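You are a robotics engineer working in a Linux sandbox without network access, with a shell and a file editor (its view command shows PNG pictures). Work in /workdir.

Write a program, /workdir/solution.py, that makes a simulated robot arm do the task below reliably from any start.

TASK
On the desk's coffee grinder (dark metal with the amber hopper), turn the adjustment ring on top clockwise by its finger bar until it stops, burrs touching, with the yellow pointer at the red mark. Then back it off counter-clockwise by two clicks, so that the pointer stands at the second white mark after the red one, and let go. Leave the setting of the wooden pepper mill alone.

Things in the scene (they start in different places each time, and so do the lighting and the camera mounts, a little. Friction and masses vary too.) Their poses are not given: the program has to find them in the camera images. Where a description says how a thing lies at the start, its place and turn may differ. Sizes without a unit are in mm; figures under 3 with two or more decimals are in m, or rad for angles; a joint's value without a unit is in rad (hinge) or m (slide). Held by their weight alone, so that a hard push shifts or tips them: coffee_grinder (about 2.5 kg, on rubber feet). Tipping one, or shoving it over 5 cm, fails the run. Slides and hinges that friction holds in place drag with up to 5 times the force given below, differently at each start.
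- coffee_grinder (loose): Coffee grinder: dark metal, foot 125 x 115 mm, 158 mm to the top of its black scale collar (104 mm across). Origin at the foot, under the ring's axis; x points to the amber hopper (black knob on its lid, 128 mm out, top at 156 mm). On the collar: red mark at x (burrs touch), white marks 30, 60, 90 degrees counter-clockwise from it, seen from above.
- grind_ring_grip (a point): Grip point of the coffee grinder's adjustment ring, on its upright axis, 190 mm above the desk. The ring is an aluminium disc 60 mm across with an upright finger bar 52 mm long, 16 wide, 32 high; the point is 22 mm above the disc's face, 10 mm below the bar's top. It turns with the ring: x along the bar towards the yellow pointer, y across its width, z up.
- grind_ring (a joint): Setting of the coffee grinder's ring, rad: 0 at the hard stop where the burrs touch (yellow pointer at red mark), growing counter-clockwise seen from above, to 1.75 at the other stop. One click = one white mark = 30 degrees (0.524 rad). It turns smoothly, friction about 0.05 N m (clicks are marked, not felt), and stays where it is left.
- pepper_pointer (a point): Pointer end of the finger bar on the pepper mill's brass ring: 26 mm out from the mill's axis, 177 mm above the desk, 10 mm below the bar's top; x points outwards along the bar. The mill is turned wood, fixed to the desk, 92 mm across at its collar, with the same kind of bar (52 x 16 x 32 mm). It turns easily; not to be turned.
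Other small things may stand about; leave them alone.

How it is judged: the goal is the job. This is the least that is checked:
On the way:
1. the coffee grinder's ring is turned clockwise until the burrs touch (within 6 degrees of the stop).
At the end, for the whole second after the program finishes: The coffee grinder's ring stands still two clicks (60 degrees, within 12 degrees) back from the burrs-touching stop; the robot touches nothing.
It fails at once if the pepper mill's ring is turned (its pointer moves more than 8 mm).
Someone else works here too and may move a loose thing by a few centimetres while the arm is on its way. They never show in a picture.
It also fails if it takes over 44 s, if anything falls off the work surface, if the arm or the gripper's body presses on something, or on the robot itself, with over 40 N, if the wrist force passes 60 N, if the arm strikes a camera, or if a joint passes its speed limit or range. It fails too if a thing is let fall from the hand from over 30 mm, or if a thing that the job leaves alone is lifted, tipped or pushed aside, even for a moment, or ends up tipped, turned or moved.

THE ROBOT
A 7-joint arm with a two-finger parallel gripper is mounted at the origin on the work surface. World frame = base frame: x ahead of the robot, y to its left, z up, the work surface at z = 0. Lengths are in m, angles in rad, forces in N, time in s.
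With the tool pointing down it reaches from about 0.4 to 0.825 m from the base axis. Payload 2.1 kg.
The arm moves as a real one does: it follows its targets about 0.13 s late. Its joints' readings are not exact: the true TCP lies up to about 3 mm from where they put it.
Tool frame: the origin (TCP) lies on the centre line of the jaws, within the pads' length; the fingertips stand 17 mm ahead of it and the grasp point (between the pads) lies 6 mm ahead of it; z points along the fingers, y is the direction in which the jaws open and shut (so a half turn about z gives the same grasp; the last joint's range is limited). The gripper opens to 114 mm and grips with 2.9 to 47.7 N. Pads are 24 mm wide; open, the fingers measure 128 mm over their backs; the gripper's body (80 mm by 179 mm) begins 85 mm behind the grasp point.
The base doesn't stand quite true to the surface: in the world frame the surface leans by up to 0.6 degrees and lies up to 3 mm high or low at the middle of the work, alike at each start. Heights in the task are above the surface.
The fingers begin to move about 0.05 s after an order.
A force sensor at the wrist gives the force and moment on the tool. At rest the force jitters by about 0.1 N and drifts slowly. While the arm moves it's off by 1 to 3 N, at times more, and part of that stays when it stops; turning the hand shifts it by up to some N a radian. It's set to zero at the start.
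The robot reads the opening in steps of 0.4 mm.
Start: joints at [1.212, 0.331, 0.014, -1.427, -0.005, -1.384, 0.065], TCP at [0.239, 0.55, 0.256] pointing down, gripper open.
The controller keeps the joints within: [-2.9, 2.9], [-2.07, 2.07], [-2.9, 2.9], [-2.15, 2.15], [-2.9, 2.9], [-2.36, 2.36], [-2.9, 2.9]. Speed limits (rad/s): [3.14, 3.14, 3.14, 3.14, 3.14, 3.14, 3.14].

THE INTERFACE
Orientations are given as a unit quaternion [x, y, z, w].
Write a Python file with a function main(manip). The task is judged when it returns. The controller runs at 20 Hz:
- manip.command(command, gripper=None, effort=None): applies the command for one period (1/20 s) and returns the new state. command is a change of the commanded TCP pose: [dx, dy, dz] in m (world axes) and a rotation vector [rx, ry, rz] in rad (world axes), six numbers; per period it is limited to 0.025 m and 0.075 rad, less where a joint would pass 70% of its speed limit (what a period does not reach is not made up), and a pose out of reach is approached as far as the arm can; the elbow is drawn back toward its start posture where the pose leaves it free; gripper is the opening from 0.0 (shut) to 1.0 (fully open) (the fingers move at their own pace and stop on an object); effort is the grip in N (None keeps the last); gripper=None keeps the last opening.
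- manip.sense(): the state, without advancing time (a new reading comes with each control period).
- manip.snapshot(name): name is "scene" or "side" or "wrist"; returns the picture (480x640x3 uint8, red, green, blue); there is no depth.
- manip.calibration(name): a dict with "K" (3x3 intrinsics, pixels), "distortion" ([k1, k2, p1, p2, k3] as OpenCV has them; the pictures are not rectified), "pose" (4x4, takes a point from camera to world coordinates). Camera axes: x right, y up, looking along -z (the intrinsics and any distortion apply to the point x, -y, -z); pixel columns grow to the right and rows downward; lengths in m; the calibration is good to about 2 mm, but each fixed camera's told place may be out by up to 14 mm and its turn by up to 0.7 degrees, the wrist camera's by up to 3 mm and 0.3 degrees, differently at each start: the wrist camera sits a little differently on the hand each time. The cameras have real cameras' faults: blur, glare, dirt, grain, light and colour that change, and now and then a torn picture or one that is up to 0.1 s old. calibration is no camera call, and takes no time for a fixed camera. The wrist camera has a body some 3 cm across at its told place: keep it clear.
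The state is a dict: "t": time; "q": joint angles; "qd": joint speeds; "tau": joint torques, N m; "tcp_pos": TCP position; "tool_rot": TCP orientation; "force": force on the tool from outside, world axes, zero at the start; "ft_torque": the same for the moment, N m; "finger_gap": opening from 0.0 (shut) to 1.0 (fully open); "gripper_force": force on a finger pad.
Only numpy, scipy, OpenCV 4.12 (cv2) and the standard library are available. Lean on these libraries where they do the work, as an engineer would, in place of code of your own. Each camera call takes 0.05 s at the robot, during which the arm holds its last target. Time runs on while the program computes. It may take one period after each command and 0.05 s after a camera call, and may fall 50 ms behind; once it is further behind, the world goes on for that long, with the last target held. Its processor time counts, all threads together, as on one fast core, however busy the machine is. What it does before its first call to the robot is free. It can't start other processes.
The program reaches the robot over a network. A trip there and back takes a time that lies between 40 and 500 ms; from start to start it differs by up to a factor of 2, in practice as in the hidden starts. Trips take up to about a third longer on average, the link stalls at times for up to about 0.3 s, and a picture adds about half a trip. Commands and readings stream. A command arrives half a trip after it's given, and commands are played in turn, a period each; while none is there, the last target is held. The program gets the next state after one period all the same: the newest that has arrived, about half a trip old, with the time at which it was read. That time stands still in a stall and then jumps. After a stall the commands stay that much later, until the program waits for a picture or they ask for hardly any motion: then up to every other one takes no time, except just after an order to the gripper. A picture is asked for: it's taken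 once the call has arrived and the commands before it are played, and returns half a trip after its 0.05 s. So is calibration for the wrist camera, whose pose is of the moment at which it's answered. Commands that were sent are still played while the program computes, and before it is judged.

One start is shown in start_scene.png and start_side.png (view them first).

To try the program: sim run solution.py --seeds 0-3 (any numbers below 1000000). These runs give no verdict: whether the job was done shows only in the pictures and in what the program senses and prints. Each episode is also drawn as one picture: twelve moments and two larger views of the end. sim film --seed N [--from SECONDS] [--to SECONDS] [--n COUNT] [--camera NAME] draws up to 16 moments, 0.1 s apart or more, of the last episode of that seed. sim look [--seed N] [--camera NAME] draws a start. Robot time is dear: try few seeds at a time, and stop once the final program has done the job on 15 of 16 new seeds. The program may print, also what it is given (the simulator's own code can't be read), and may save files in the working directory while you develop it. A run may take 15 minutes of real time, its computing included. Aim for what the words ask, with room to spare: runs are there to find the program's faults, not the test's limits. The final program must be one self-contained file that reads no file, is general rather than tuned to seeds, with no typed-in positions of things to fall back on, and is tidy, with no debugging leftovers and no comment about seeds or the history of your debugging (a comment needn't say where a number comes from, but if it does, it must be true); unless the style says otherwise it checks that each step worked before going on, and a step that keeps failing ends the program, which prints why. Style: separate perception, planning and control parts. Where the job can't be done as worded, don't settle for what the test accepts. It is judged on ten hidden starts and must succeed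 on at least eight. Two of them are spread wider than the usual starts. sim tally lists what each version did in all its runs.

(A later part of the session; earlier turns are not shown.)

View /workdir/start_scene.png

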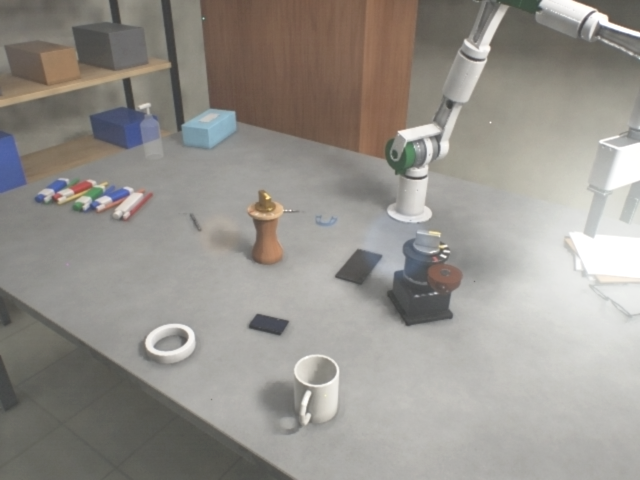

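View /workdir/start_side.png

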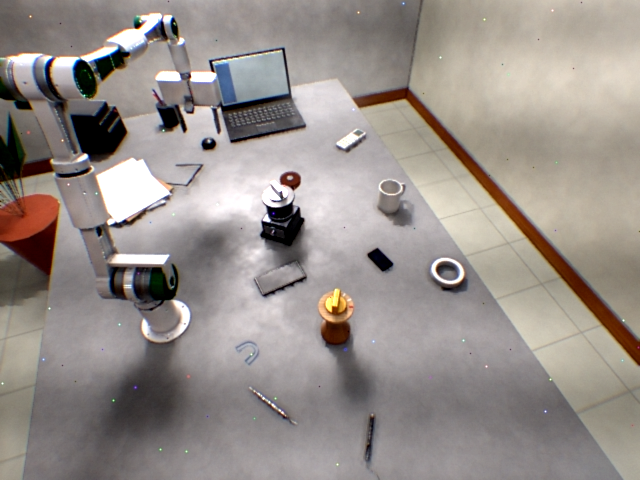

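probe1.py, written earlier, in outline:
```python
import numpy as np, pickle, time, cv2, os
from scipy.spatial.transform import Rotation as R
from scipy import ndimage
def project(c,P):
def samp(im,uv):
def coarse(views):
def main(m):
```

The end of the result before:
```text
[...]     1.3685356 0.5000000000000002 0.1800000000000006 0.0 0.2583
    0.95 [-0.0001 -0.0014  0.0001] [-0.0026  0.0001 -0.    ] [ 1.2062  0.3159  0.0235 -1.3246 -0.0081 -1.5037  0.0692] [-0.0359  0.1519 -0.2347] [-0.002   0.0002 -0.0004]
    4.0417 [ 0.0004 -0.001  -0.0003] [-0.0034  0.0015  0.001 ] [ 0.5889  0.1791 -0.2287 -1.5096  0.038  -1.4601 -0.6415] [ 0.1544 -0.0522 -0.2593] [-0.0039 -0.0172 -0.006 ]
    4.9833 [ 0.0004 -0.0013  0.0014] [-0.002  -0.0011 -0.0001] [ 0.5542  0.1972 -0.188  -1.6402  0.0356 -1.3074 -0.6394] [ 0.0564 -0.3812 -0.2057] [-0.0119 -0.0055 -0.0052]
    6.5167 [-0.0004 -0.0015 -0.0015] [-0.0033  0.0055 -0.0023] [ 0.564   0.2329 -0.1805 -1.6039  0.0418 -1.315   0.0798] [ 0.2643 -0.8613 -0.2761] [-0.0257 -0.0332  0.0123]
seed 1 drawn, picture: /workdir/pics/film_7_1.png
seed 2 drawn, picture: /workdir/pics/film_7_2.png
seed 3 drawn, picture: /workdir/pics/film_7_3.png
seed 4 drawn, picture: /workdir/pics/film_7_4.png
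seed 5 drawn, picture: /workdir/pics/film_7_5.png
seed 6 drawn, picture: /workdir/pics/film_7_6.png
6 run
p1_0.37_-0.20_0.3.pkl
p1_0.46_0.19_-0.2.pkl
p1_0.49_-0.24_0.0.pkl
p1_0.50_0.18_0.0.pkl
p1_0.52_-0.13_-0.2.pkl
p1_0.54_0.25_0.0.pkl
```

```bash
cd /workdir; python3 -c "
import cv2,numpy as np,pickle,glob
D=[pickle.load(open(f,'rb')) for f in sorted(glob.glob('data/p1*'))]
for n,k in (('a',0),('b',3)):
  cv2.imwrite(n+'.png',np.vstack([np.hstack([w[0] for w in d['w'][1:]]) for d in D[k:k+3]])[...,::-1])
"
```

View /workdir/a.png

View /workdir/b.png

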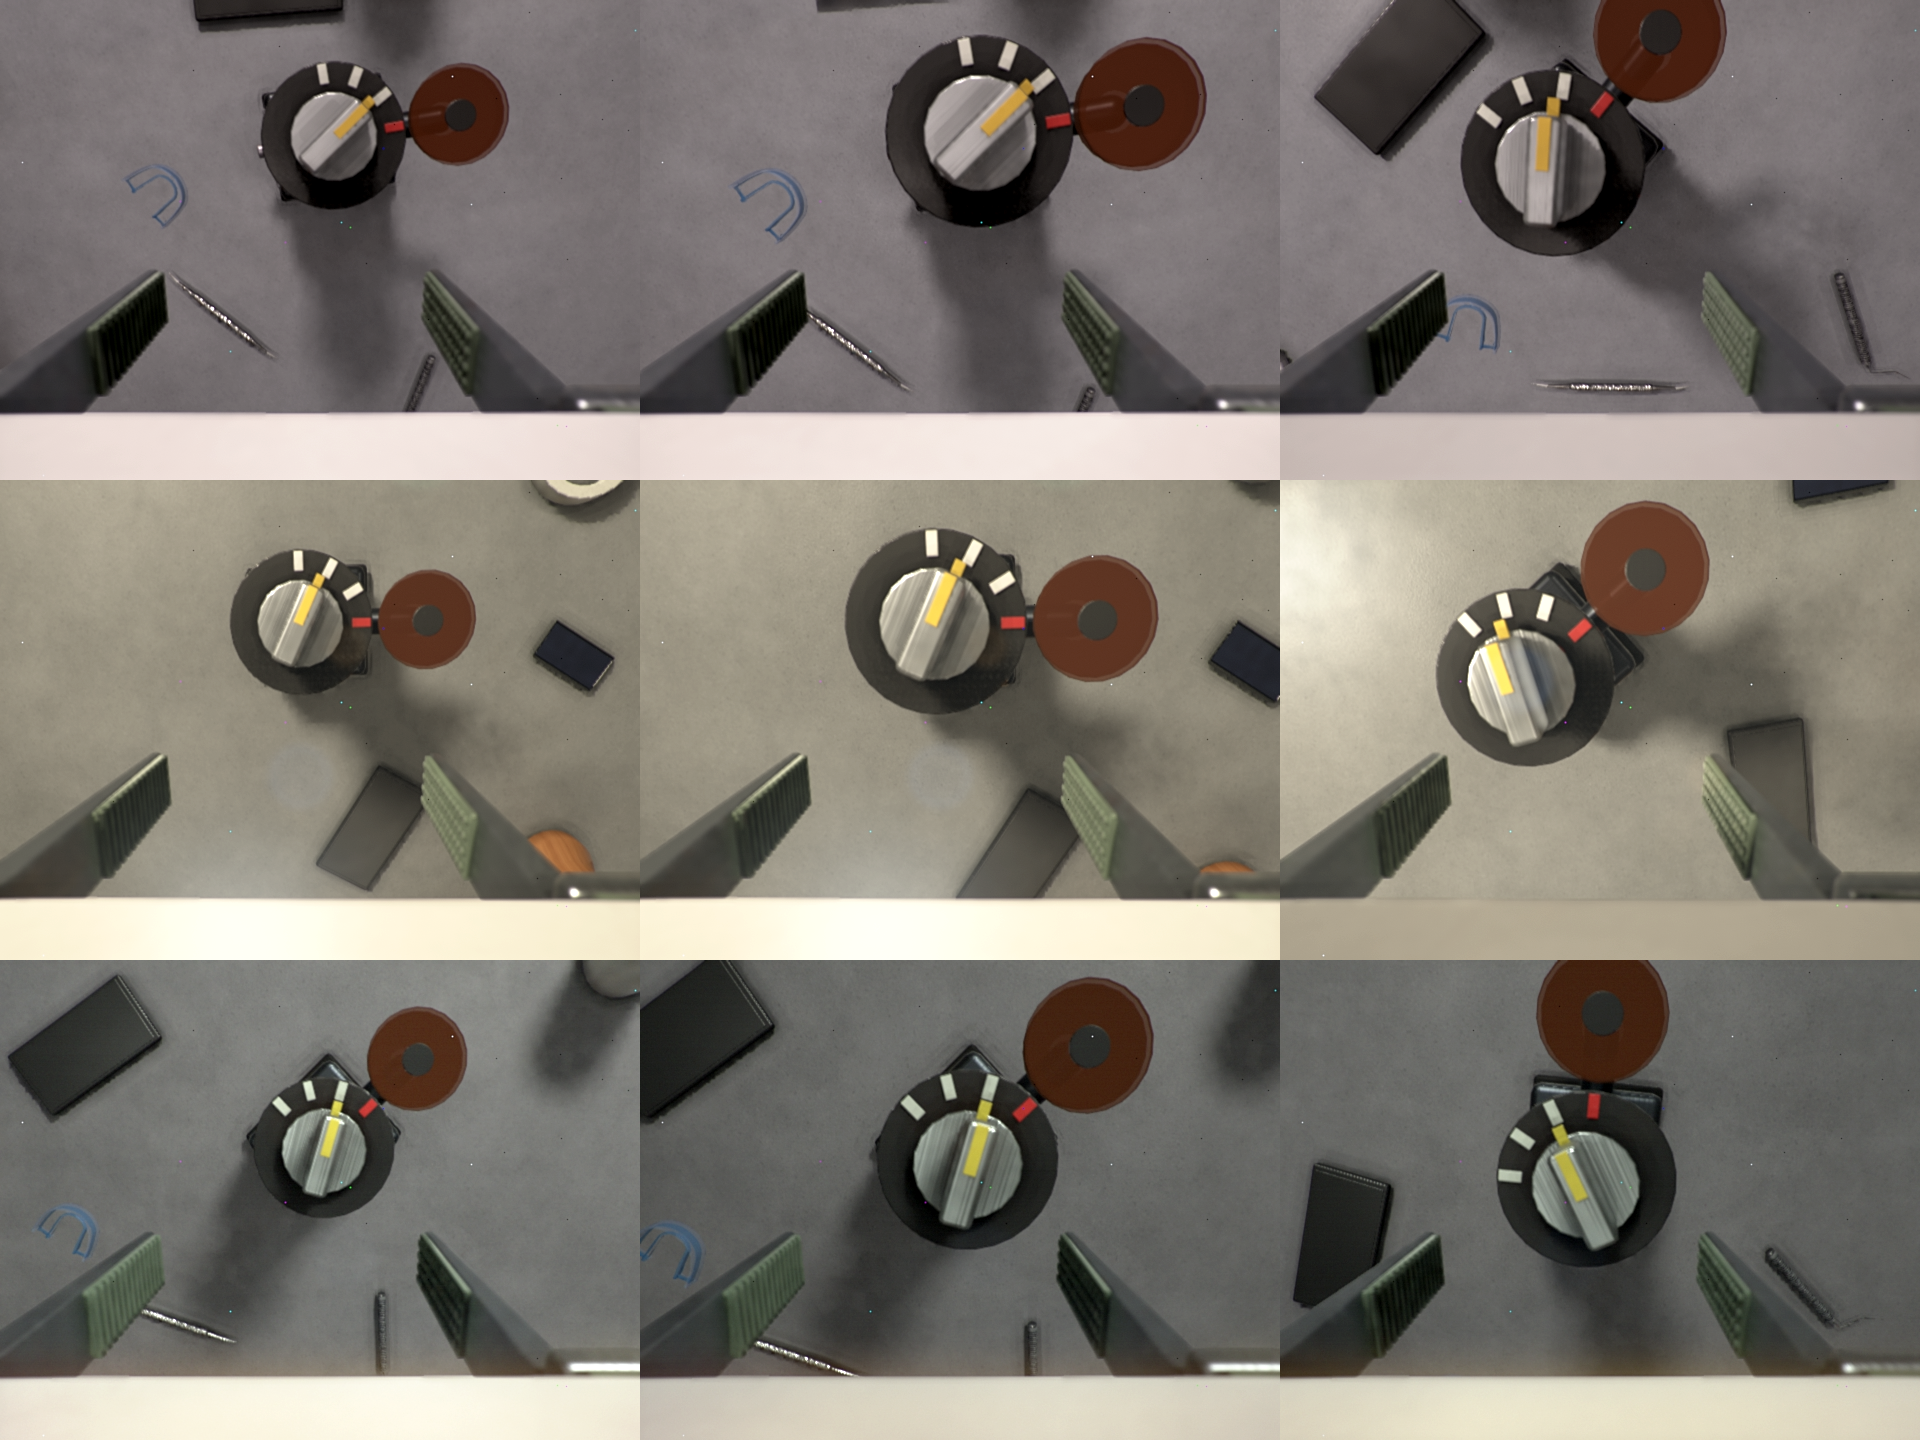

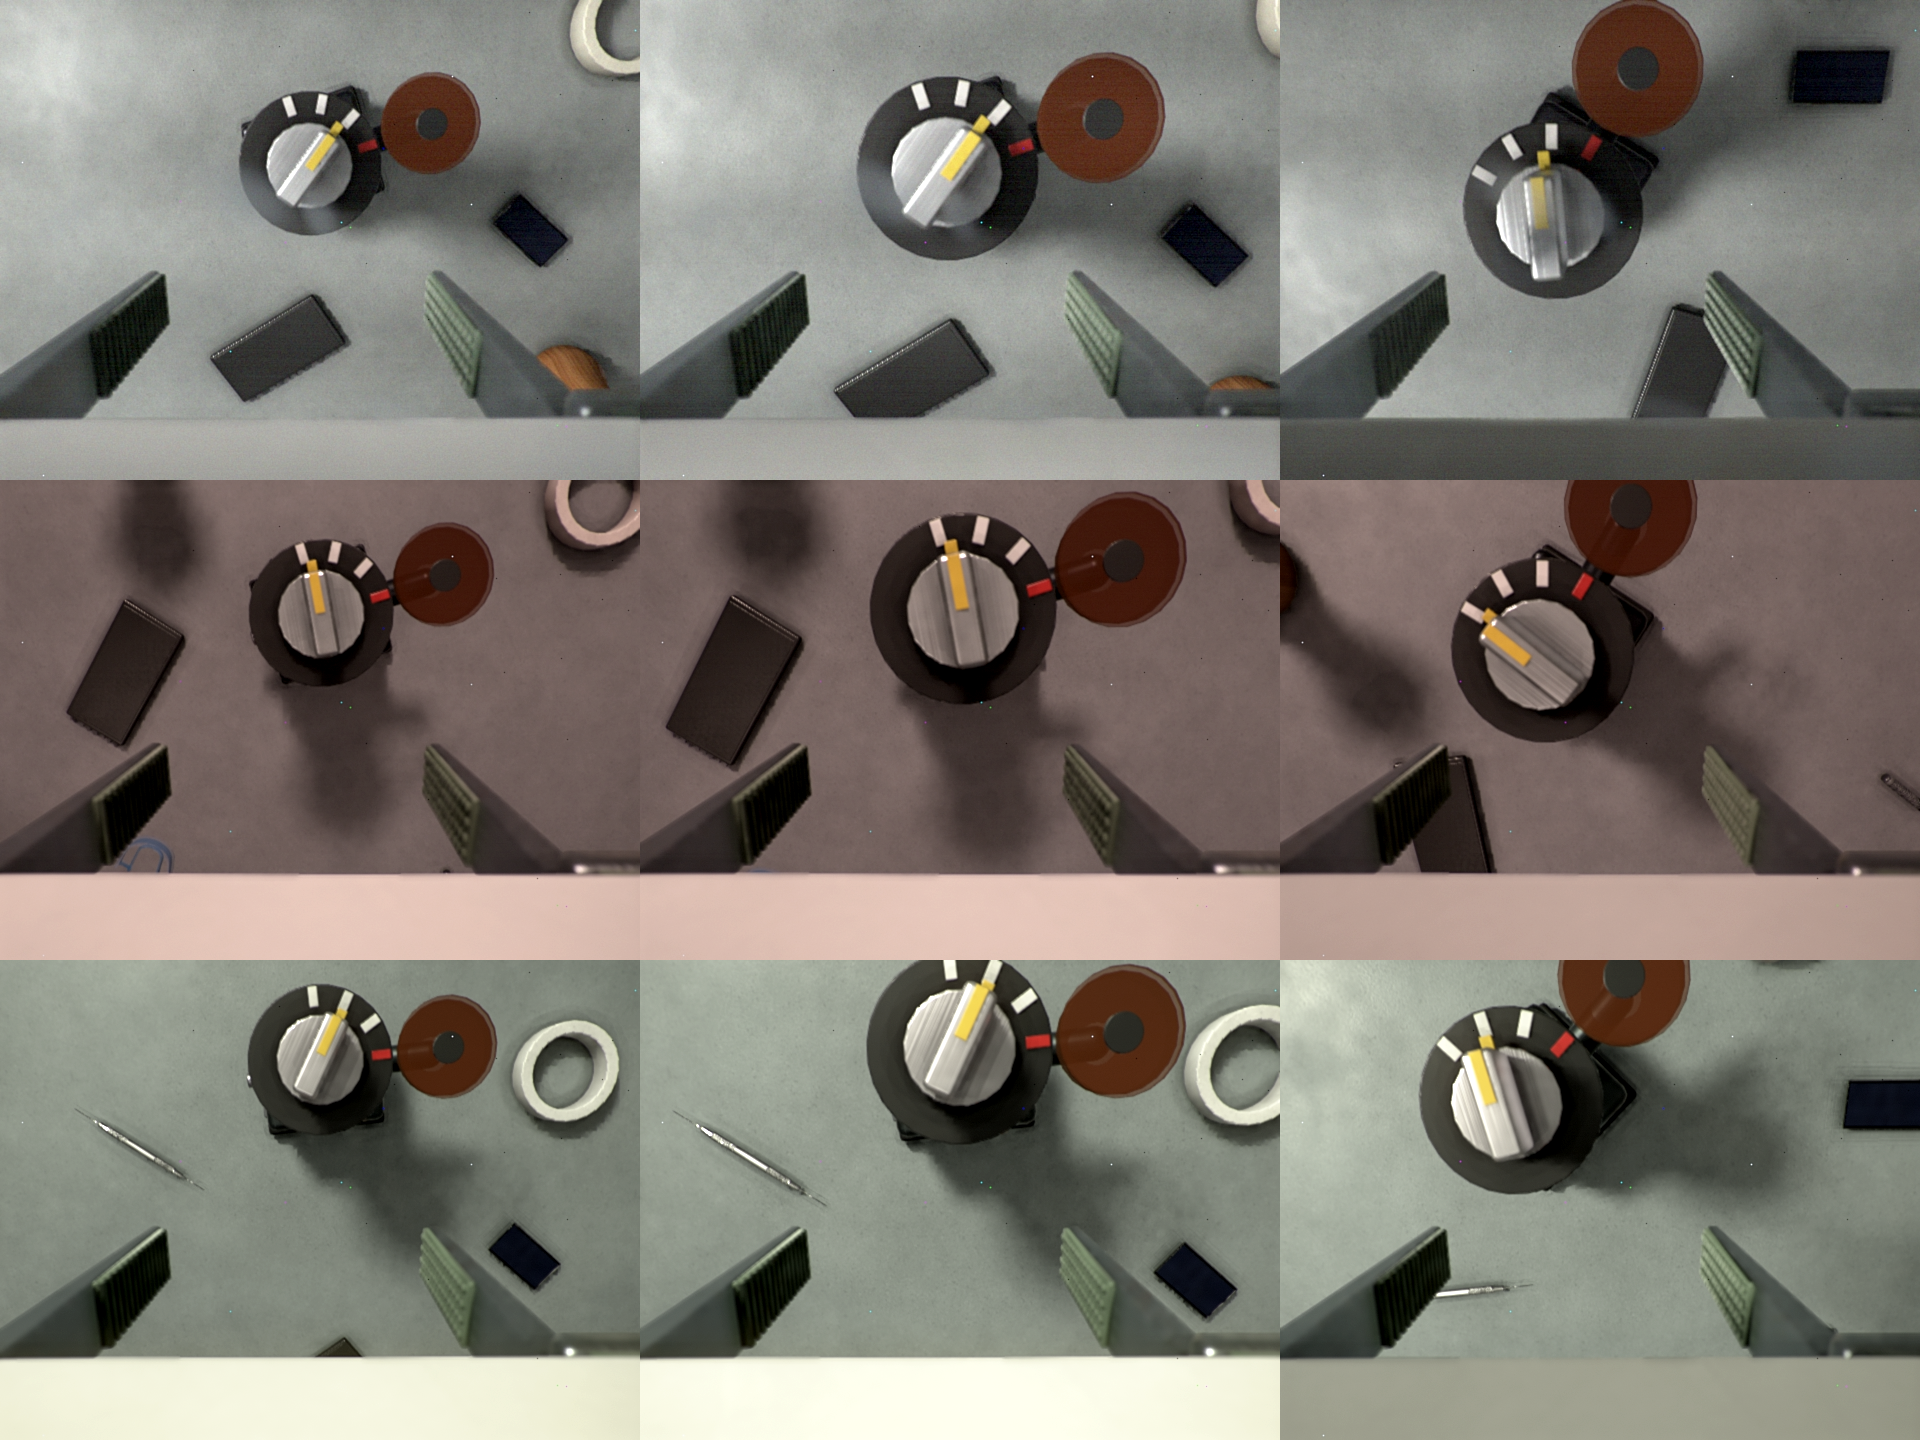

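```bash
cd /workdir; cat > t1.py <<'E'
import cv2,numpy as np,pickle,glob
from probe1 import project
D=[pickle.load(open(f,'rb')) for f in sorted(glob.glob('data/p1*'))]
def ortho(w,c,z,h,res):
    g=np.arange(-h,h+1e-9,res);X,Y=np.meshgrid(c[0]+g,c[1]-g)
    return cv2.remap(w[0],project(w[1],np.stack([X,Y,X*0+z],-1)).astype(np.float32),None,cv2.INTER_LINEAR)
g=np.arange(-52,53);r=np.hypot(*np.meshgrid(g,g))
T=((r<29)*1./(r<29).sum()-((r>32)&(r<50))/((r>32)&(r<50)).sum()).astype(np.float32)
rows=[]
for d in D:
  row=[]
  for w in d['w'][1:]:
    o=ortho(w,d['c'],.168,.15,.001)
    S=cv2.filter2D(np.sqrt(o.min(2).astype(np.float32)),-1,T)
    _,s,_,l=cv2.minMaxLoc(S);c=(d['c'][0]-.15+l[0]*.001,d['c'][1]+.15-l[1]*.001)
    print(np.round(d['c'],3),np.round(c,4),s)
  w=d['w'][3]
  for z in (.158,.168,.2):
    o=ortho(w,c,z,.06,.0002)
    for rr in (10,20,30,40,50): cv2.circle(o,(300,300),rr*5,(0,255,255),1)
    row.append(o)
  rows.append(np.hstack(row))
cv2.imwrite('a.png',np.vstack(rows[1:3])[...,::-1])
E
python3 t1.py
```

View /workdir/a.png

```text
[ 0.37  -0.2    0.349] [ 0.404 -0.16 ] 5.563574314117432
[ 0.37  -0.2    0.349] [ 0.403 -0.159] 5.644183158874512
[ 0.37  -0.2    0.349] [ 0.402 -0.159] 4.705076694488525
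[0.46  0.19  6.109] [0.511 0.294] 3.5596516132354736
[0.46  0.19  6.109] [0.356 0.085] 4.999326705932617
[0.46  0.19  6.109] [0.566 0.225] 4.329955577850342
[ 0.49 -0.24  0.  ] [ 0.509 -0.242] 4.332545757293701
[ 0.49 -0.24  0.  ] [ 0.383 -0.346] 4.844993591308594
[ 0.49 -0.24  0.  ] [ 0.379 -0.314] 5.2708587646484375
[0.5  0.18 0.  ] [0.604 0.241] 4.760590076446533
[0.5  0.18 0.  ] [0.519 0.2  ] 4.6989946365356445
[0.5  0.18 0.  ] [0.596 0.239] 4.885277271270752
[ 0.52  -0.13   6.109] [ 0.565 -0.104] 5.460957050323486
[ 0.52  -0.13   6.109] [ 0.564 -0.104] 5.357817649841309
[ 0.52  -0.13   6.109] [ 0.565 -0.105] 5.104654788970947
[0.54 0.25 0.  ] [0.59  0.303] 5.07512092590332
[0.54 0.25 0.  ] [0.59  0.304] 5.662722110748291
[0.54 0.25 0.  ] [0.59  0.304] 4.697509288787842
```

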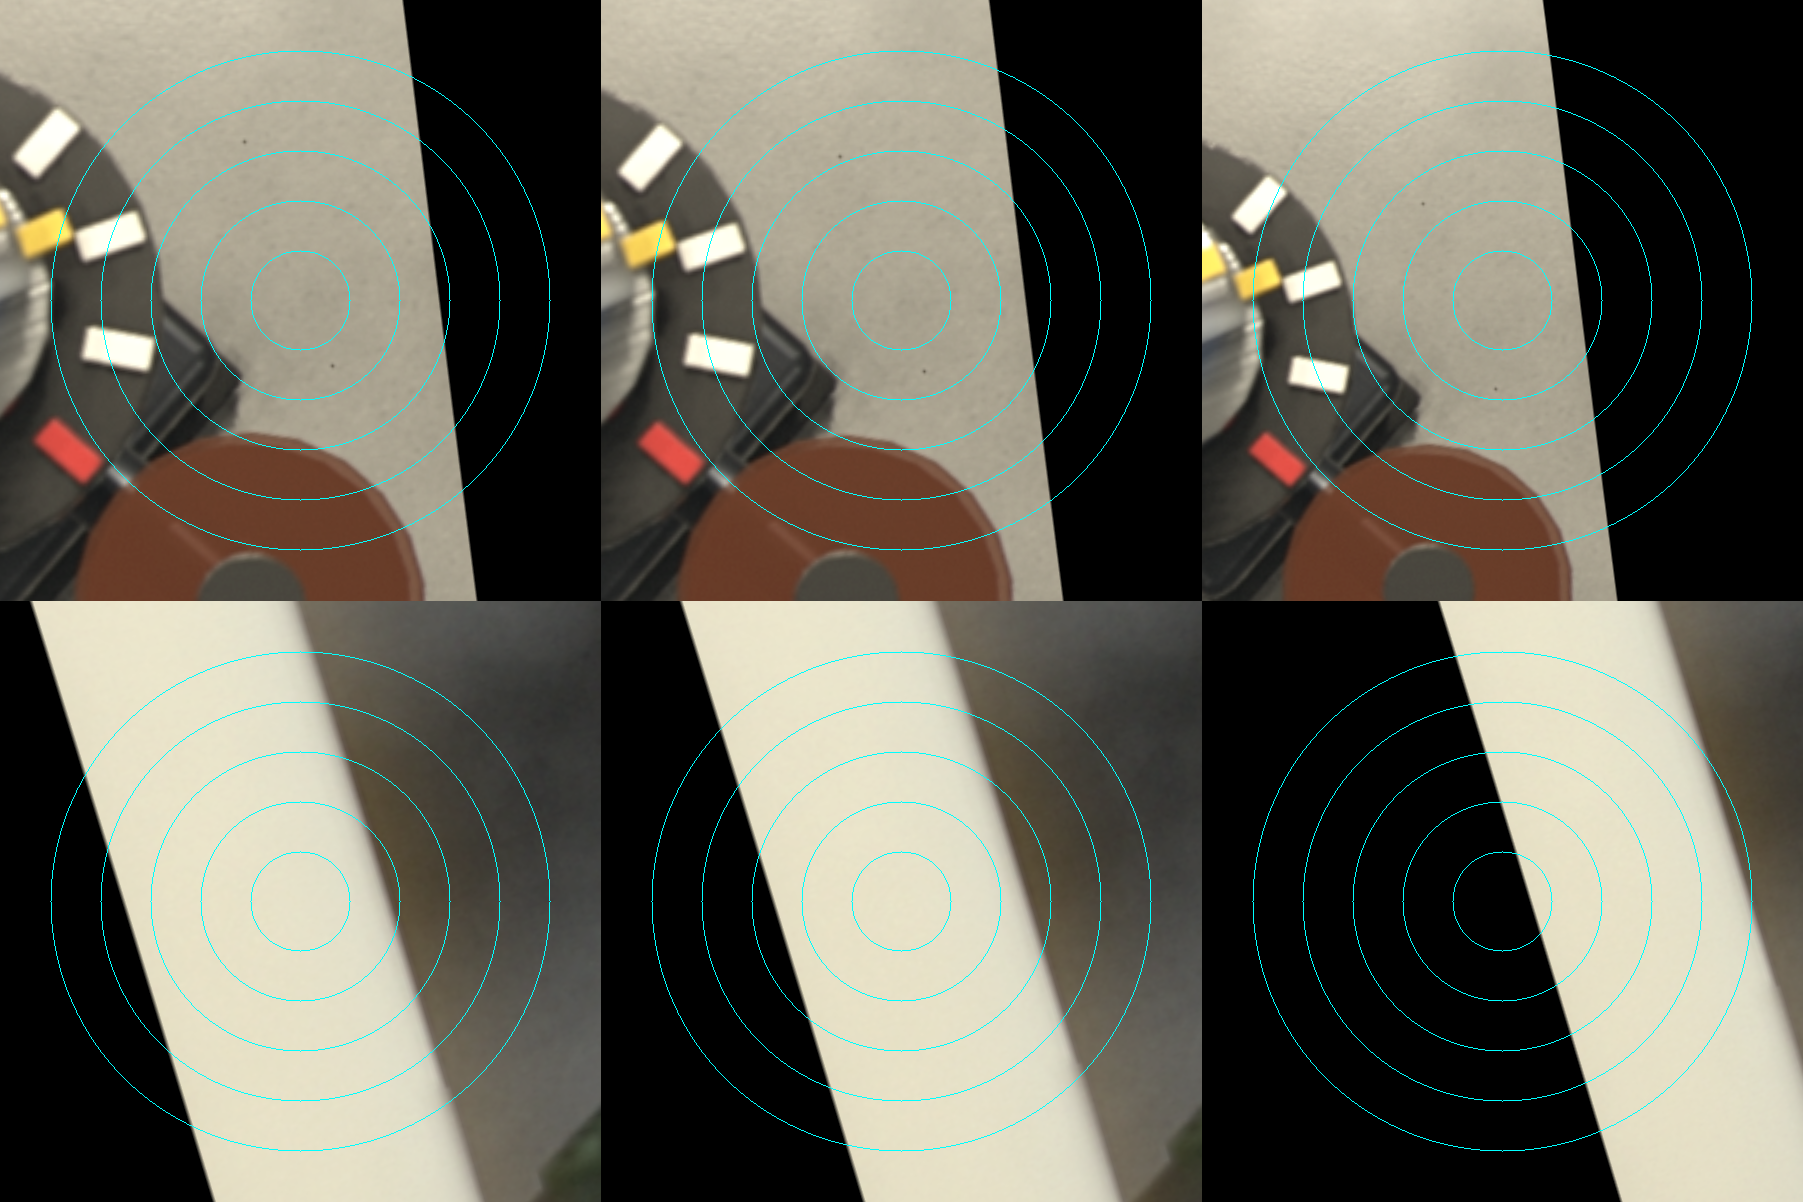

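```bash
cd /workdir; sed -i 's/rows\[1:3\]/[rows[0],rows[4]]/' t1.py; python3 t1.py >/dev/null
```

View /workdir/a.png

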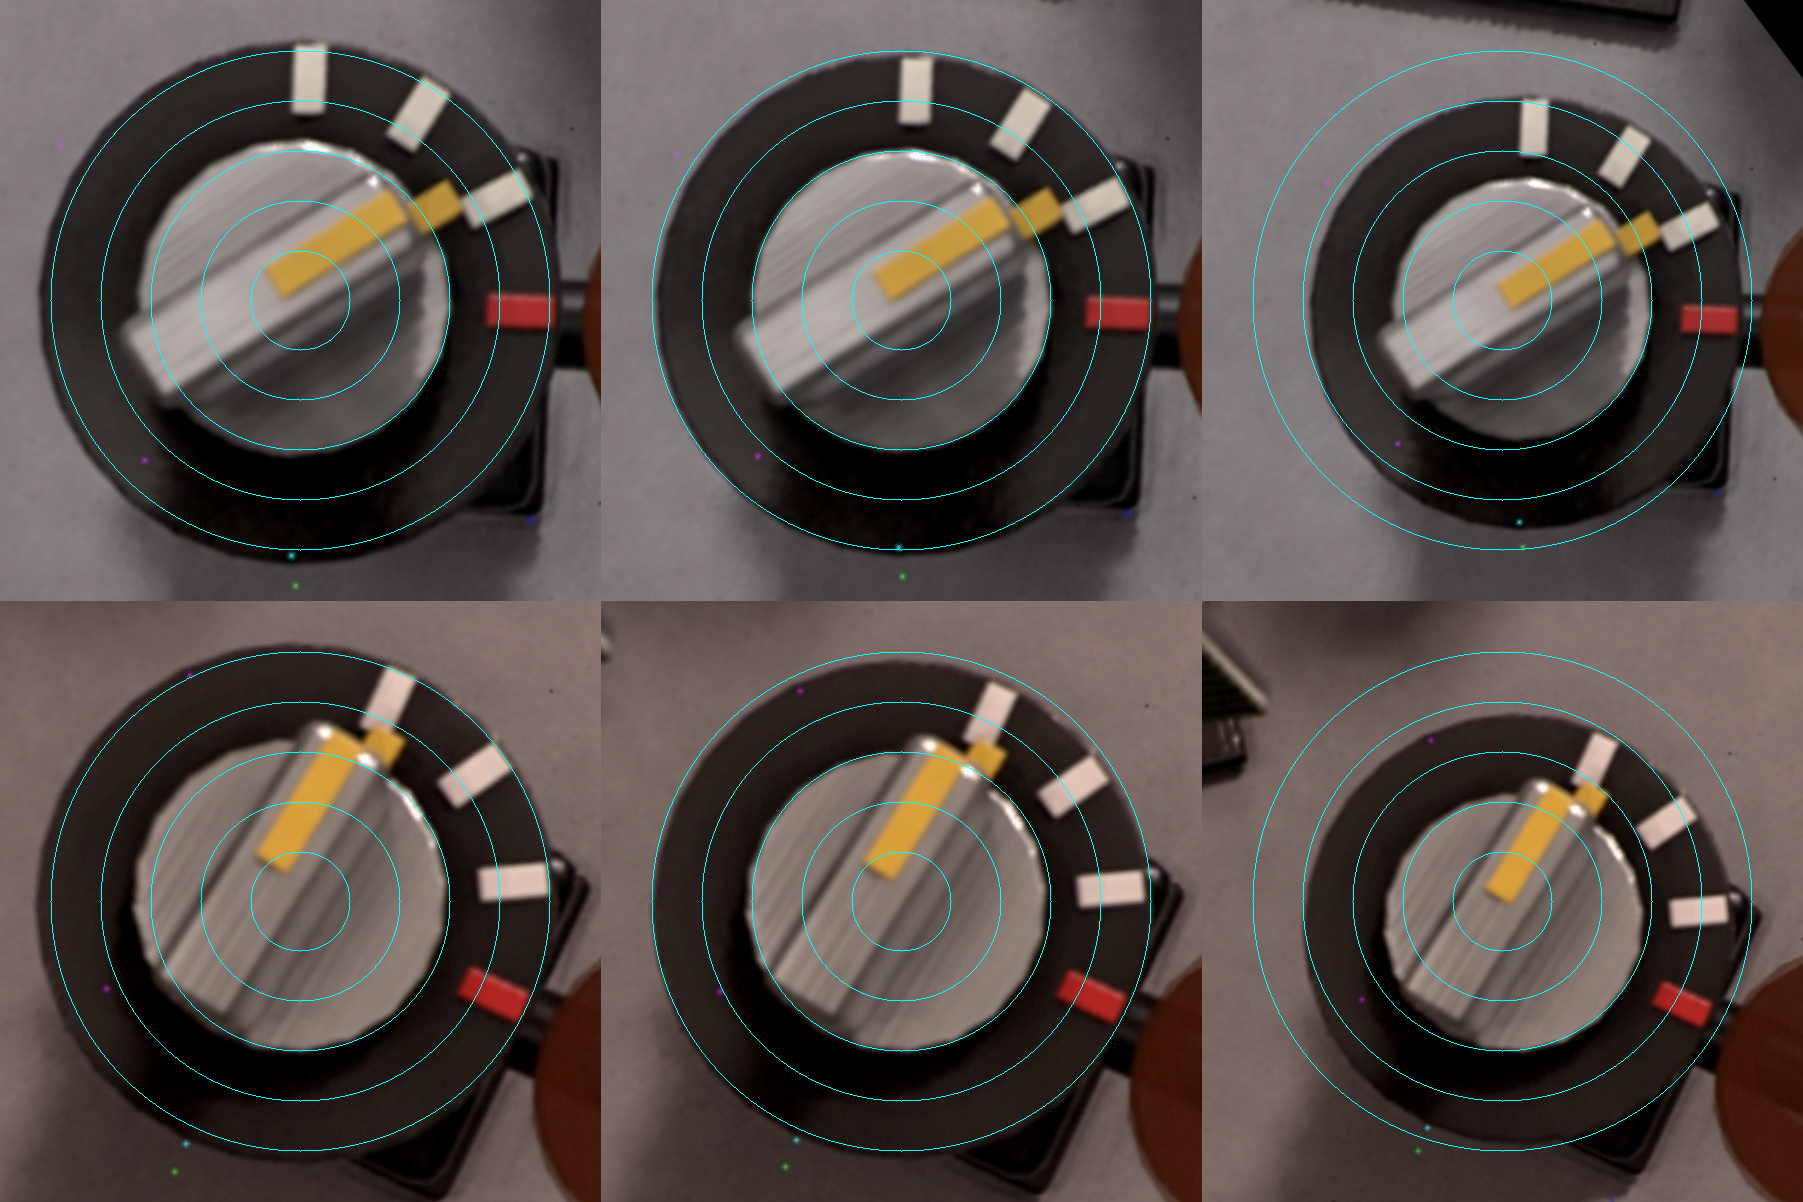

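```bash
cd /workdir; cat > part1.py <<'E'
"""Zero the coffee grinder's ring against its stop, then back it off two clicks.

Perception finds the grinder roughly in the fixed cameras and reads its dial in
the wrist camera, planning turns a reading into hand poses, control moves the
arm, and the job at the end of the file ties them together.
Units are m, rad, N and s; a yaw is counter-clockwise seen from above.
"""
from dataclasses import dataclass, replace

import cv2
import numpy as np
from scipy import ndimage, optimize
from scipy.spatial.transform import Rotation

cv2.setNumThreads(1)

# The grinder, in its own frame.
CLICK = np.radians(30)
RING_TRAVEL = 1.75
COLLAR_Z, COLLAR_RADIUS = 0.158, 0.052
DISC_Z, DISC_RADIUS = 0.168, 0.030
BAR_TOP_Z, BAR_WIDTH = 0.200, 0.016
GRIP_Z = 0.190
HOPPER_OUT, HOPPER_Z = 0.128, 0.140
# Painted patches: distance from the axis, length, width, height.
MARK = (0.0445, 0.014, 0.0068, 0.159)
POINTER_TAB = (0.033, 0.008, 0.0068, 0.168)
POINTER_STRIPE = (0.0125, 0.025, 0.006, 0.2005)


class StepFailed(Exception):
    """A step of the job did not work; the message says why."""


def wrap(angle):
    return (angle + np.pi) % (2 * np.pi) - np.pi


def heading(yaw):
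    return np.stack([np.cos(yaw), np.sin(yaw)], axis=-1)


def turn_matrix(yaw):
    return np.array([[np.cos(yaw), -np.sin(yaw)], [np.sin(yaw), np.cos(yaw)]])


# --------------------------------------------------------------------------
# Perception
# --------------------------------------------------------------------------

@dataclass
class Dial:
    """A reading of the grinder's dial, in the world frame."""
    centre: np.ndarray   # x, y of the ring's axis
    rise: float          # height above what the description gives
    zero_yaw: float      # direction of the red mark
    setting: float       # pointer's angle from the red mark

    @property
    def bar_yaw(self):
        return self.zero_yaw + self.setting


class View:
    """One picture with its calibration."""

    def __init__(self, picture, calibration):
        self.rgb = cv2.medianBlur(picture, 3).astype(np.float32)
        self.calibration = calibration

    def pixels(self, points):
        pose, K = self.calibration["pose"], self.calibration["K"]
        k1, k2, p1, p2, k3 = self.calibration["distortion"]
        local = (points - pose[:3, 3]) @ pose[:3, :3]
        x, y = -local[..., 0] / local[..., 2], local[..., 1] / local[..., 2]
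        r2 = np.minimum(x * x + y * y, 1.5)
        radial = 1 + r2 * (k1 + r2 * (k2 + r2 * k3))
        u = x * radial + 2 * p1 * x * y + p2 * (r2 + 2 * x * x)
        v = y * radial + 2 * p2 * x * y + p1 * (r2 + 2 * y * y)
        return np.stack([K[0, 0] * u + K[0, 2], K[1, 1] * v + K[1, 2]], -1).astype(np.float32)

    def sample(self, image, points, border=cv2.BORDER_REPLICATE):
        """Values of a picture-sized map at a rows x columns array of world points."""
        return cv2.remap(image, self.pixels(points), None, cv2.INTER_LINEAR, borderMode=border)


def level_grid(xs, ys, z):
    return np.stack(np.broadcast_arrays(xs[:, None], ys[None, :], z), axis=-1)


def dark_and_amber(view):
    """Maps (0 to 1) of what is darker than its surroundings and of what is amber."""
    value = view.rgb.max(axis=2)
    small = cv2.resize(value, None, fx=0.25, fy=0.25, interpolation=cv2.INTER_AREA)
    desk = cv2.resize(cv2.medianBlur(small.astype(np.uint8), 41), value.shape[::-1])
    dark = np.clip((0.8 - value / (desk + np.float32(5))) / 0.3, 0, 1)
    red, green = view.rgb[..., 0], view.rgb[..., 1]
    amber = np.clip(((red - green) / (red + 10) - 0.15) / 0.2, 0, 1)
    return dark, amber


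def find_grinder_roughly(views, count=3):
    """Likeliest (centre, hopper yaw) of a dark upright body with an amber hopper beside it."""
    cell = 0.01
    xs, ys = np.arange(0.0, 1.0, cell), np.arange(-0.85, 0.85, cell)
    maps = [dark_and_amber(view) for view in views]

    def seen_by_all(kind, z):
        layers = [view.sample(m[kind], level_grid(xs, ys, z), cv2.BORDER_CONSTANT)
                  for view, m in zip(views, maps)]
        return 0.7 * np.min(layers, axis=0) + 0.3 * np.mean(layers, axis=0)

    def blobs(layer, sigma):
        return (ndimage.gaussian_filter(layer, sigma / cell)
                - 0.7 * ndimage.gaussian_filter(layer, 2.5 * sigma / cell)).clip(0)

    body = blobs(np.mean([seen_by_all(0, z) for z in (0.02, 0.05, 0.08, 0.11)], axis=0), 0.03)
    hopper = blobs(seen_by_all(1, HOPPER_Z), 0.02)
    yaws = wrap(np.radians(np.arange(0, 360, 10)))
    beside = np.array([ndimage.shift(hopper, -HOPPER_OUT / cell * heading(yaw), order=1)
                       for yaw in yaws])
    score = body * (0.1 + beside.max(axis=0))
    reach = np.hypot(xs[:, None], ys[None, :])
    score[(reach < 0.28) | (reach > 0.88)] = 0
    peaks = np.argwhere((score == ndimage.maximum_filter(score, 15)) & (score > 0))
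    peaks = sorted(map(tuple, peaks), key=lambda p: -score[p])[:count]
    return [(np.array([xs[i], ys[j]]), yaws[beside[:, i, j].argmax()]) for i, j in peaks]


WHITE, RED, YELLOW = range(3)


def paint_maps(view):
    """Whiteness, redness and yellowness of a picture, compressed so that glare counts little."""
    red, green, blue = cv2.split(np.sqrt(cv2.GaussianBlur(view.rgb, (0, 0), 0.8) / 255))
    return cv2.merge([np.minimum(np.minimum(red, green), blue),
                      red - np.maximum(green, blue),
                      np.minimum(red, green) - blue])


def patch_edge(patch, yaw=0.0, margin=0.0012):
    """Pairs of points just inside and just outside the sides of a painted patch."""
    out, length, width, z = patch
    along = np.linspace(-0.4, 0.4, 6) * length
    across = np.linspace(-0.25, 0.25, 3) * width
    pairs = []
    for inset in (margin, -margin):
        outline = [(out + a, side * (width / 2 - inset)) for a in along for side in (-1, 1)]
        outline += [(out + side * (length / 2 - inset), a) for a in across for side in (-1, 1)]
        pairs.append(np.c_[outline @ turn_matrix(yaw).T, np.full(len(outline), z)])
    return np.array(pairs)


def circle_edge(light_radius, dark_radius, z):
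    around = heading(np.linspace(0, 2 * np.pi, 60, endpoint=False))
    return np.array([np.c_[around * r, np.full(len(around), z)]
                     for r in (light_radius, dark_radius)])


MARK_EDGES = [(patch_edge(MARK, k * CLICK), WHITE if k else RED) for k in range(4)]
ROUND_EDGES = [(circle_edge(DISC_RADIUS - 0.0012, DISC_RADIUS + 0.0012, DISC_Z), WHITE),
               (circle_edge(COLLAR_RADIUS + 0.0012, COLLAR_RADIUS - 0.0012, COLLAR_Z), WHITE)]
POINTER_EDGES = [(patch_edge(POINTER_STRIPE), YELLOW), (patch_edge(POINTER_TAB), YELLOW)]


def edge_contrasts(view, paint, edges, centre, rise, yaw):
    """Mean step in colour across each edge of the model, placed as given."""
    points = np.concatenate([pairs for pairs, _ in edges], axis=1)
    points[..., :2] = points[..., :2] @ turn_matrix(yaw).T + centre
    points[..., 2] += rise
    inside, outside = view.sample(paint, points)
    steps = np.split(inside - outside, np.cumsum([pairs.shape[1] for pairs, _ in edges])[:-1])
    return np.array([step[:, colour].mean() for step, (_, colour) in zip(steps, edges)])


def find_marks(view, paint, near):
    """(centre, zero yaw) of the best red spot that has three white ones in an arc after it."""
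    cell = 0.0015
    span = np.arange(-0.2, 0.2, cell)
    plan = view.sample(paint, level_grid(near[0] + span, near[1] + span, MARK[3]))
    spots = cv2.GaussianBlur(plan, (0, 0), 0.002 / cell) - cv2.GaussianBlur(plan, (0, 0), 0.006 / cell)
    red = spots[..., RED]
    peaks = np.argwhere(red == cv2.dilate(red, np.ones((9, 9))))
    peaks = peaks[np.argsort(-red[tuple(peaks.T)])[:12]]
    yaws = np.radians(np.arange(0, 360, 1.5))
    centres = peaks[:, None] - MARK[0] / cell * heading(yaws)
    whites = [ndimage.map_coordinates(
        spots[..., WHITE], np.moveaxis(centres + MARK[0] / cell * heading(yaws + k * CLICK), -1, 0),
        order=1) for k in (1, 2, 3)]
    score = red[tuple(peaks.T)][:, None] * np.prod(np.clip(whites, 0.005, None), axis=0)
    peak, turn = np.unravel_index(score.argmax(), score.shape)
    return near + span[0] + centres[peak, turn] * cell, wrap(yaws[turn])


def read_dial(view, near):
    """The dial as seen in a wrist picture within some 15 cm of `near`, or None."""
    paint = paint_maps(view)
    centre, zero_yaw = find_marks(view, paint, near)
    units = np.array([0.002, 0.002, 0.004, 0.04])

    def placed(x):
        dx, dy, rise, dyaw = x * units
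        return centre + (dx, dy), rise, zero_yaw + dyaw

    fit = optimize.minimize(
        lambda x: -edge_contrasts(view, paint, MARK_EDGES + ROUND_EDGES, *placed(x)).sum(),
        np.zeros(4), method="Nelder-Mead",
        options=dict(initial_simplex=np.vstack([np.zeros(4), np.eye(4)]),
                     xatol=0.02, fatol=1e-3, maxfev=250))
    centre, rise, zero_yaw = placed(fit.x)
    marks = edge_contrasts(view, paint, MARK_EDGES, centre, rise, zero_yaw)
    settings = np.arange(-0.2, RING_TRAVEL + 0.2, 0.01)
    pointer = [edge_contrasts(view, paint, POINTER_EDGES, centre, rise, zero_yaw + s).sum()
               for s in settings]
    if DBG is not None: DBG.append((marks, max(pointer), fit.nfev))
    if marks[0] < 0.04 or np.median(marks[1:]) < 0.06 or max(pointer) < 0.06 or abs(rise) > 0.015:
        return None
    return Dial(centre, rise, zero_yaw, settings[np.argmax(pointer)])
DBG=None
E
cat > t2.py <<'E'
import pickle,glob,time,numpy as np,part1 as P
np.set_printoptions(precision=4,suppress=True,linewidth=200)
P.DBG=[]
for f in sorted(glob.glob('data/p1*')):
    d=pickle.load(open(f,'rb'));t=time.process_time()
    c=P.find_grinder_roughly([P.View(*v) for v in d['f']]);print(f,[(a,round(np.degrees(b))) for a,b in c],time.process_time()-t)
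    for w in d['w']:
        t=time.process_time();r=P.read_dial(P.View(*w[:2]),c[0][0] if w is not d['w'][0] else w[2]['tcp_pos'][:2]);t=time.process_time()-t
        print('   ',r and (r.centre*1000,round(r.rise*1000,1),round(np.degrees(r.zero_yaw),1),round(np.degrees(r.setting),1)),P.DBG[-1],round(t,3))
E
python3 t2.py | sed 's/np.float..//g'
```

```text
data/p1_0.37_-0.20_0.3.pkl [(array([ 0.38, -0.2 ]), 20), (array([ 0.49, -0.05]), -90), (array([0.86, 0.14]), -130)] 0.04537704499999995
    None (array([0.0229, 0.0766, 0.0324, 0.0756], dtype=float32), (0.018406222), 72) 0.029
    (array([ 404.1233, -160.9077]), (-0.0), (-2.7), (35.5)) (array([0.2447, 0.3346, 0.3618, 0.3587], dtype=float32), (0.2825667), 83) 0.029
    (array([ 403.3776, -159.6853]), (0.2), (-2.5), (35.0)) (array([0.2912, 0.3753, 0.4295, 0.4024], dtype=float32), (0.33998036), 82) 0.029
    (array([ 401.7096, -159.353 ]), (0.0), (-2.6), (35.5)) (array([0.2857, 0.4549, 0.4086, 0.4003], dtype=float32), (0.39935434), 93) 0.031
data/p1_0.46_0.19_-0.2.pkl [(array([0.49, 0.08]), 50), (array([0.47, 0.22]), -20), (array([ 0.51, -0.31]), 90)] 0.041402452000000034
    None (array([0.0127, 0.0677, 0.0314, 0.0536], dtype=float32), (0.008843208), 75) 0.029
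    (array([488.905 , 221.7056]), (-4.9), (-40.8), (64.7)) (array([0.251 , 0.42  , 0.3629, 0.3689], dtype=float32), (0.37664443), 102) 0.032
    (array([488.0611, 221.348 ]), (-5.4), (-40.8), (64.7)) (array([0.3013, 0.4584, 0.4022, 0.4065], dtype=float32), (0.4159686), 82) 0.029
    (array([485.9529, 224.0674]), (-5.1), (-40.6), (65.3)) (array([0.2991, 0.4573, 0.3991, 0.3871], dtype=float32), (0.4319135), 98) 0.031
data/p1_0.49_-0.24_0.0.pkl [(array([ 0.49, -0.26]), 20), (array([ 0.64, -0.09]), -100), (array([0.51, 0.12]), 60)] 0.041435891999999974
    None (array([0.0049, 0.0643, 0.0372, 0.0152], dtype=float32), (0.033462904), 104) 0.029
    (array([ 509.1646, -242.5165]), (-1.4), (11.2), (30.4)) (array([0.2751, 0.3121, 0.4019, 0.3755], dtype=float32), (0.408781), 92) 0.029
    (array([ 509.4288, -242.4408]), (-1.3), (11.1), (30.4)) (array([0.3151, 0.3662, 0.4278, 0.4149], dtype=float32), (0.45733017), 78) 0.026
    (array([ 509.0171, -240.4522]), (-0.6), (11.3), (30.9)) (array([0.3192, 0.3732, 0.3991, 0.3783], dtype=float32), (0.456011), 100) 0.029
data/p1_0.50_0.18_0.0.pkl [(array([0.5 , 0.18]), 0), (array([0.69, 0.05]), 120), (array([ 0.66, -0.2 ]), 60)] 0.04030359100000003
    None (array([0.0231, 0.0865, 0.0316, 0.0407], dtype=float32), (0.01346579), 72) 0.026
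    (array([519.6001, 199.2799]), (-1.7), (-13.8), (35.5)) (array([0.2268, 0.4353, 0.4134, 0.4014], dtype=float32), (0.37424976), 88) 0.027
    (array([519.0998, 198.9181]), (-1.8), (-13.8), (35.5)) (array([0.273 , 0.4821, 0.4607, 0.4479], dtype=float32), (0.4552766), 79) 0.027
    (array([517.3767, 200.1473]), (-1.9), (-13.8), (35.5)) (array([0.2663, 0.4854, 0.4144, 0.2462], dtype=float32), (0.31402427), 89) 0.028
data/p1_0.52_-0.13_-0.2.pkl [(array([ 0.52, -0.15]), 0), (array([0.5 , 0.05]), 60), (array([0.37, 0.79]), 20)] 0.04159546199999986
    None (array([0.0165, 0.0661, 0.0329, 0.017 ], dtype=float32), (0.009321318), 72) 0.027
    (array([ 564.3399, -104.6292]), (-1.8), (-25.2), (83.1)) (array([0.2598, 0.4182, 0.421 , 0.3798], dtype=float32), (0.30950874), 82) 0.028
    (array([ 563.9903, -104.4164]), (-2.7), (-25.1), (83.1)) (array([0.3077, 0.4631, 0.4749, 0.4156], dtype=float32), (0.3545214), 96) 0.031
    (array([ 563.5505, -104.9531]), (-2.4), (-24.9), (83.7)) (array([0.3081, 0.4979, 0.4545, 0.3759], dtype=float32), (0.29062283), 111) 0.034
data/p1_0.54_0.25_0.0.pkl [(array([0.54, 0.26]), 0), (array([ 0.56, -0.28]), 70), (array([ 0.38, -0.03]), -120)] 0.043650423999999965
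    None (array([0.0192, 0.0814, 0.0331, 0.0664], dtype=float32), (0.030436361), 108) 0.03
    (array([590.1332, 303.5329]), (-7.2), (-26.0), (59.0)) (array([0.2974, 0.4309, 0.3386, 0.3883], dtype=float32), (0.3260003), 96) 0.031
    (array([589.5209, 303.2393]), (-5.6), (-26.1), (60.2)) (array([0.3503, 0.4833, 0.3468, 0.4131], dtype=float32), (0.35437846), 130) 0.034
    (array([588.8198, 304.2085]), (-5.3), (-25.9), (58.4)) (array([0.344 , 0.4932, 0.3474, 0.3586], dtype=float32), (0.37361193), 116) 0.031
```

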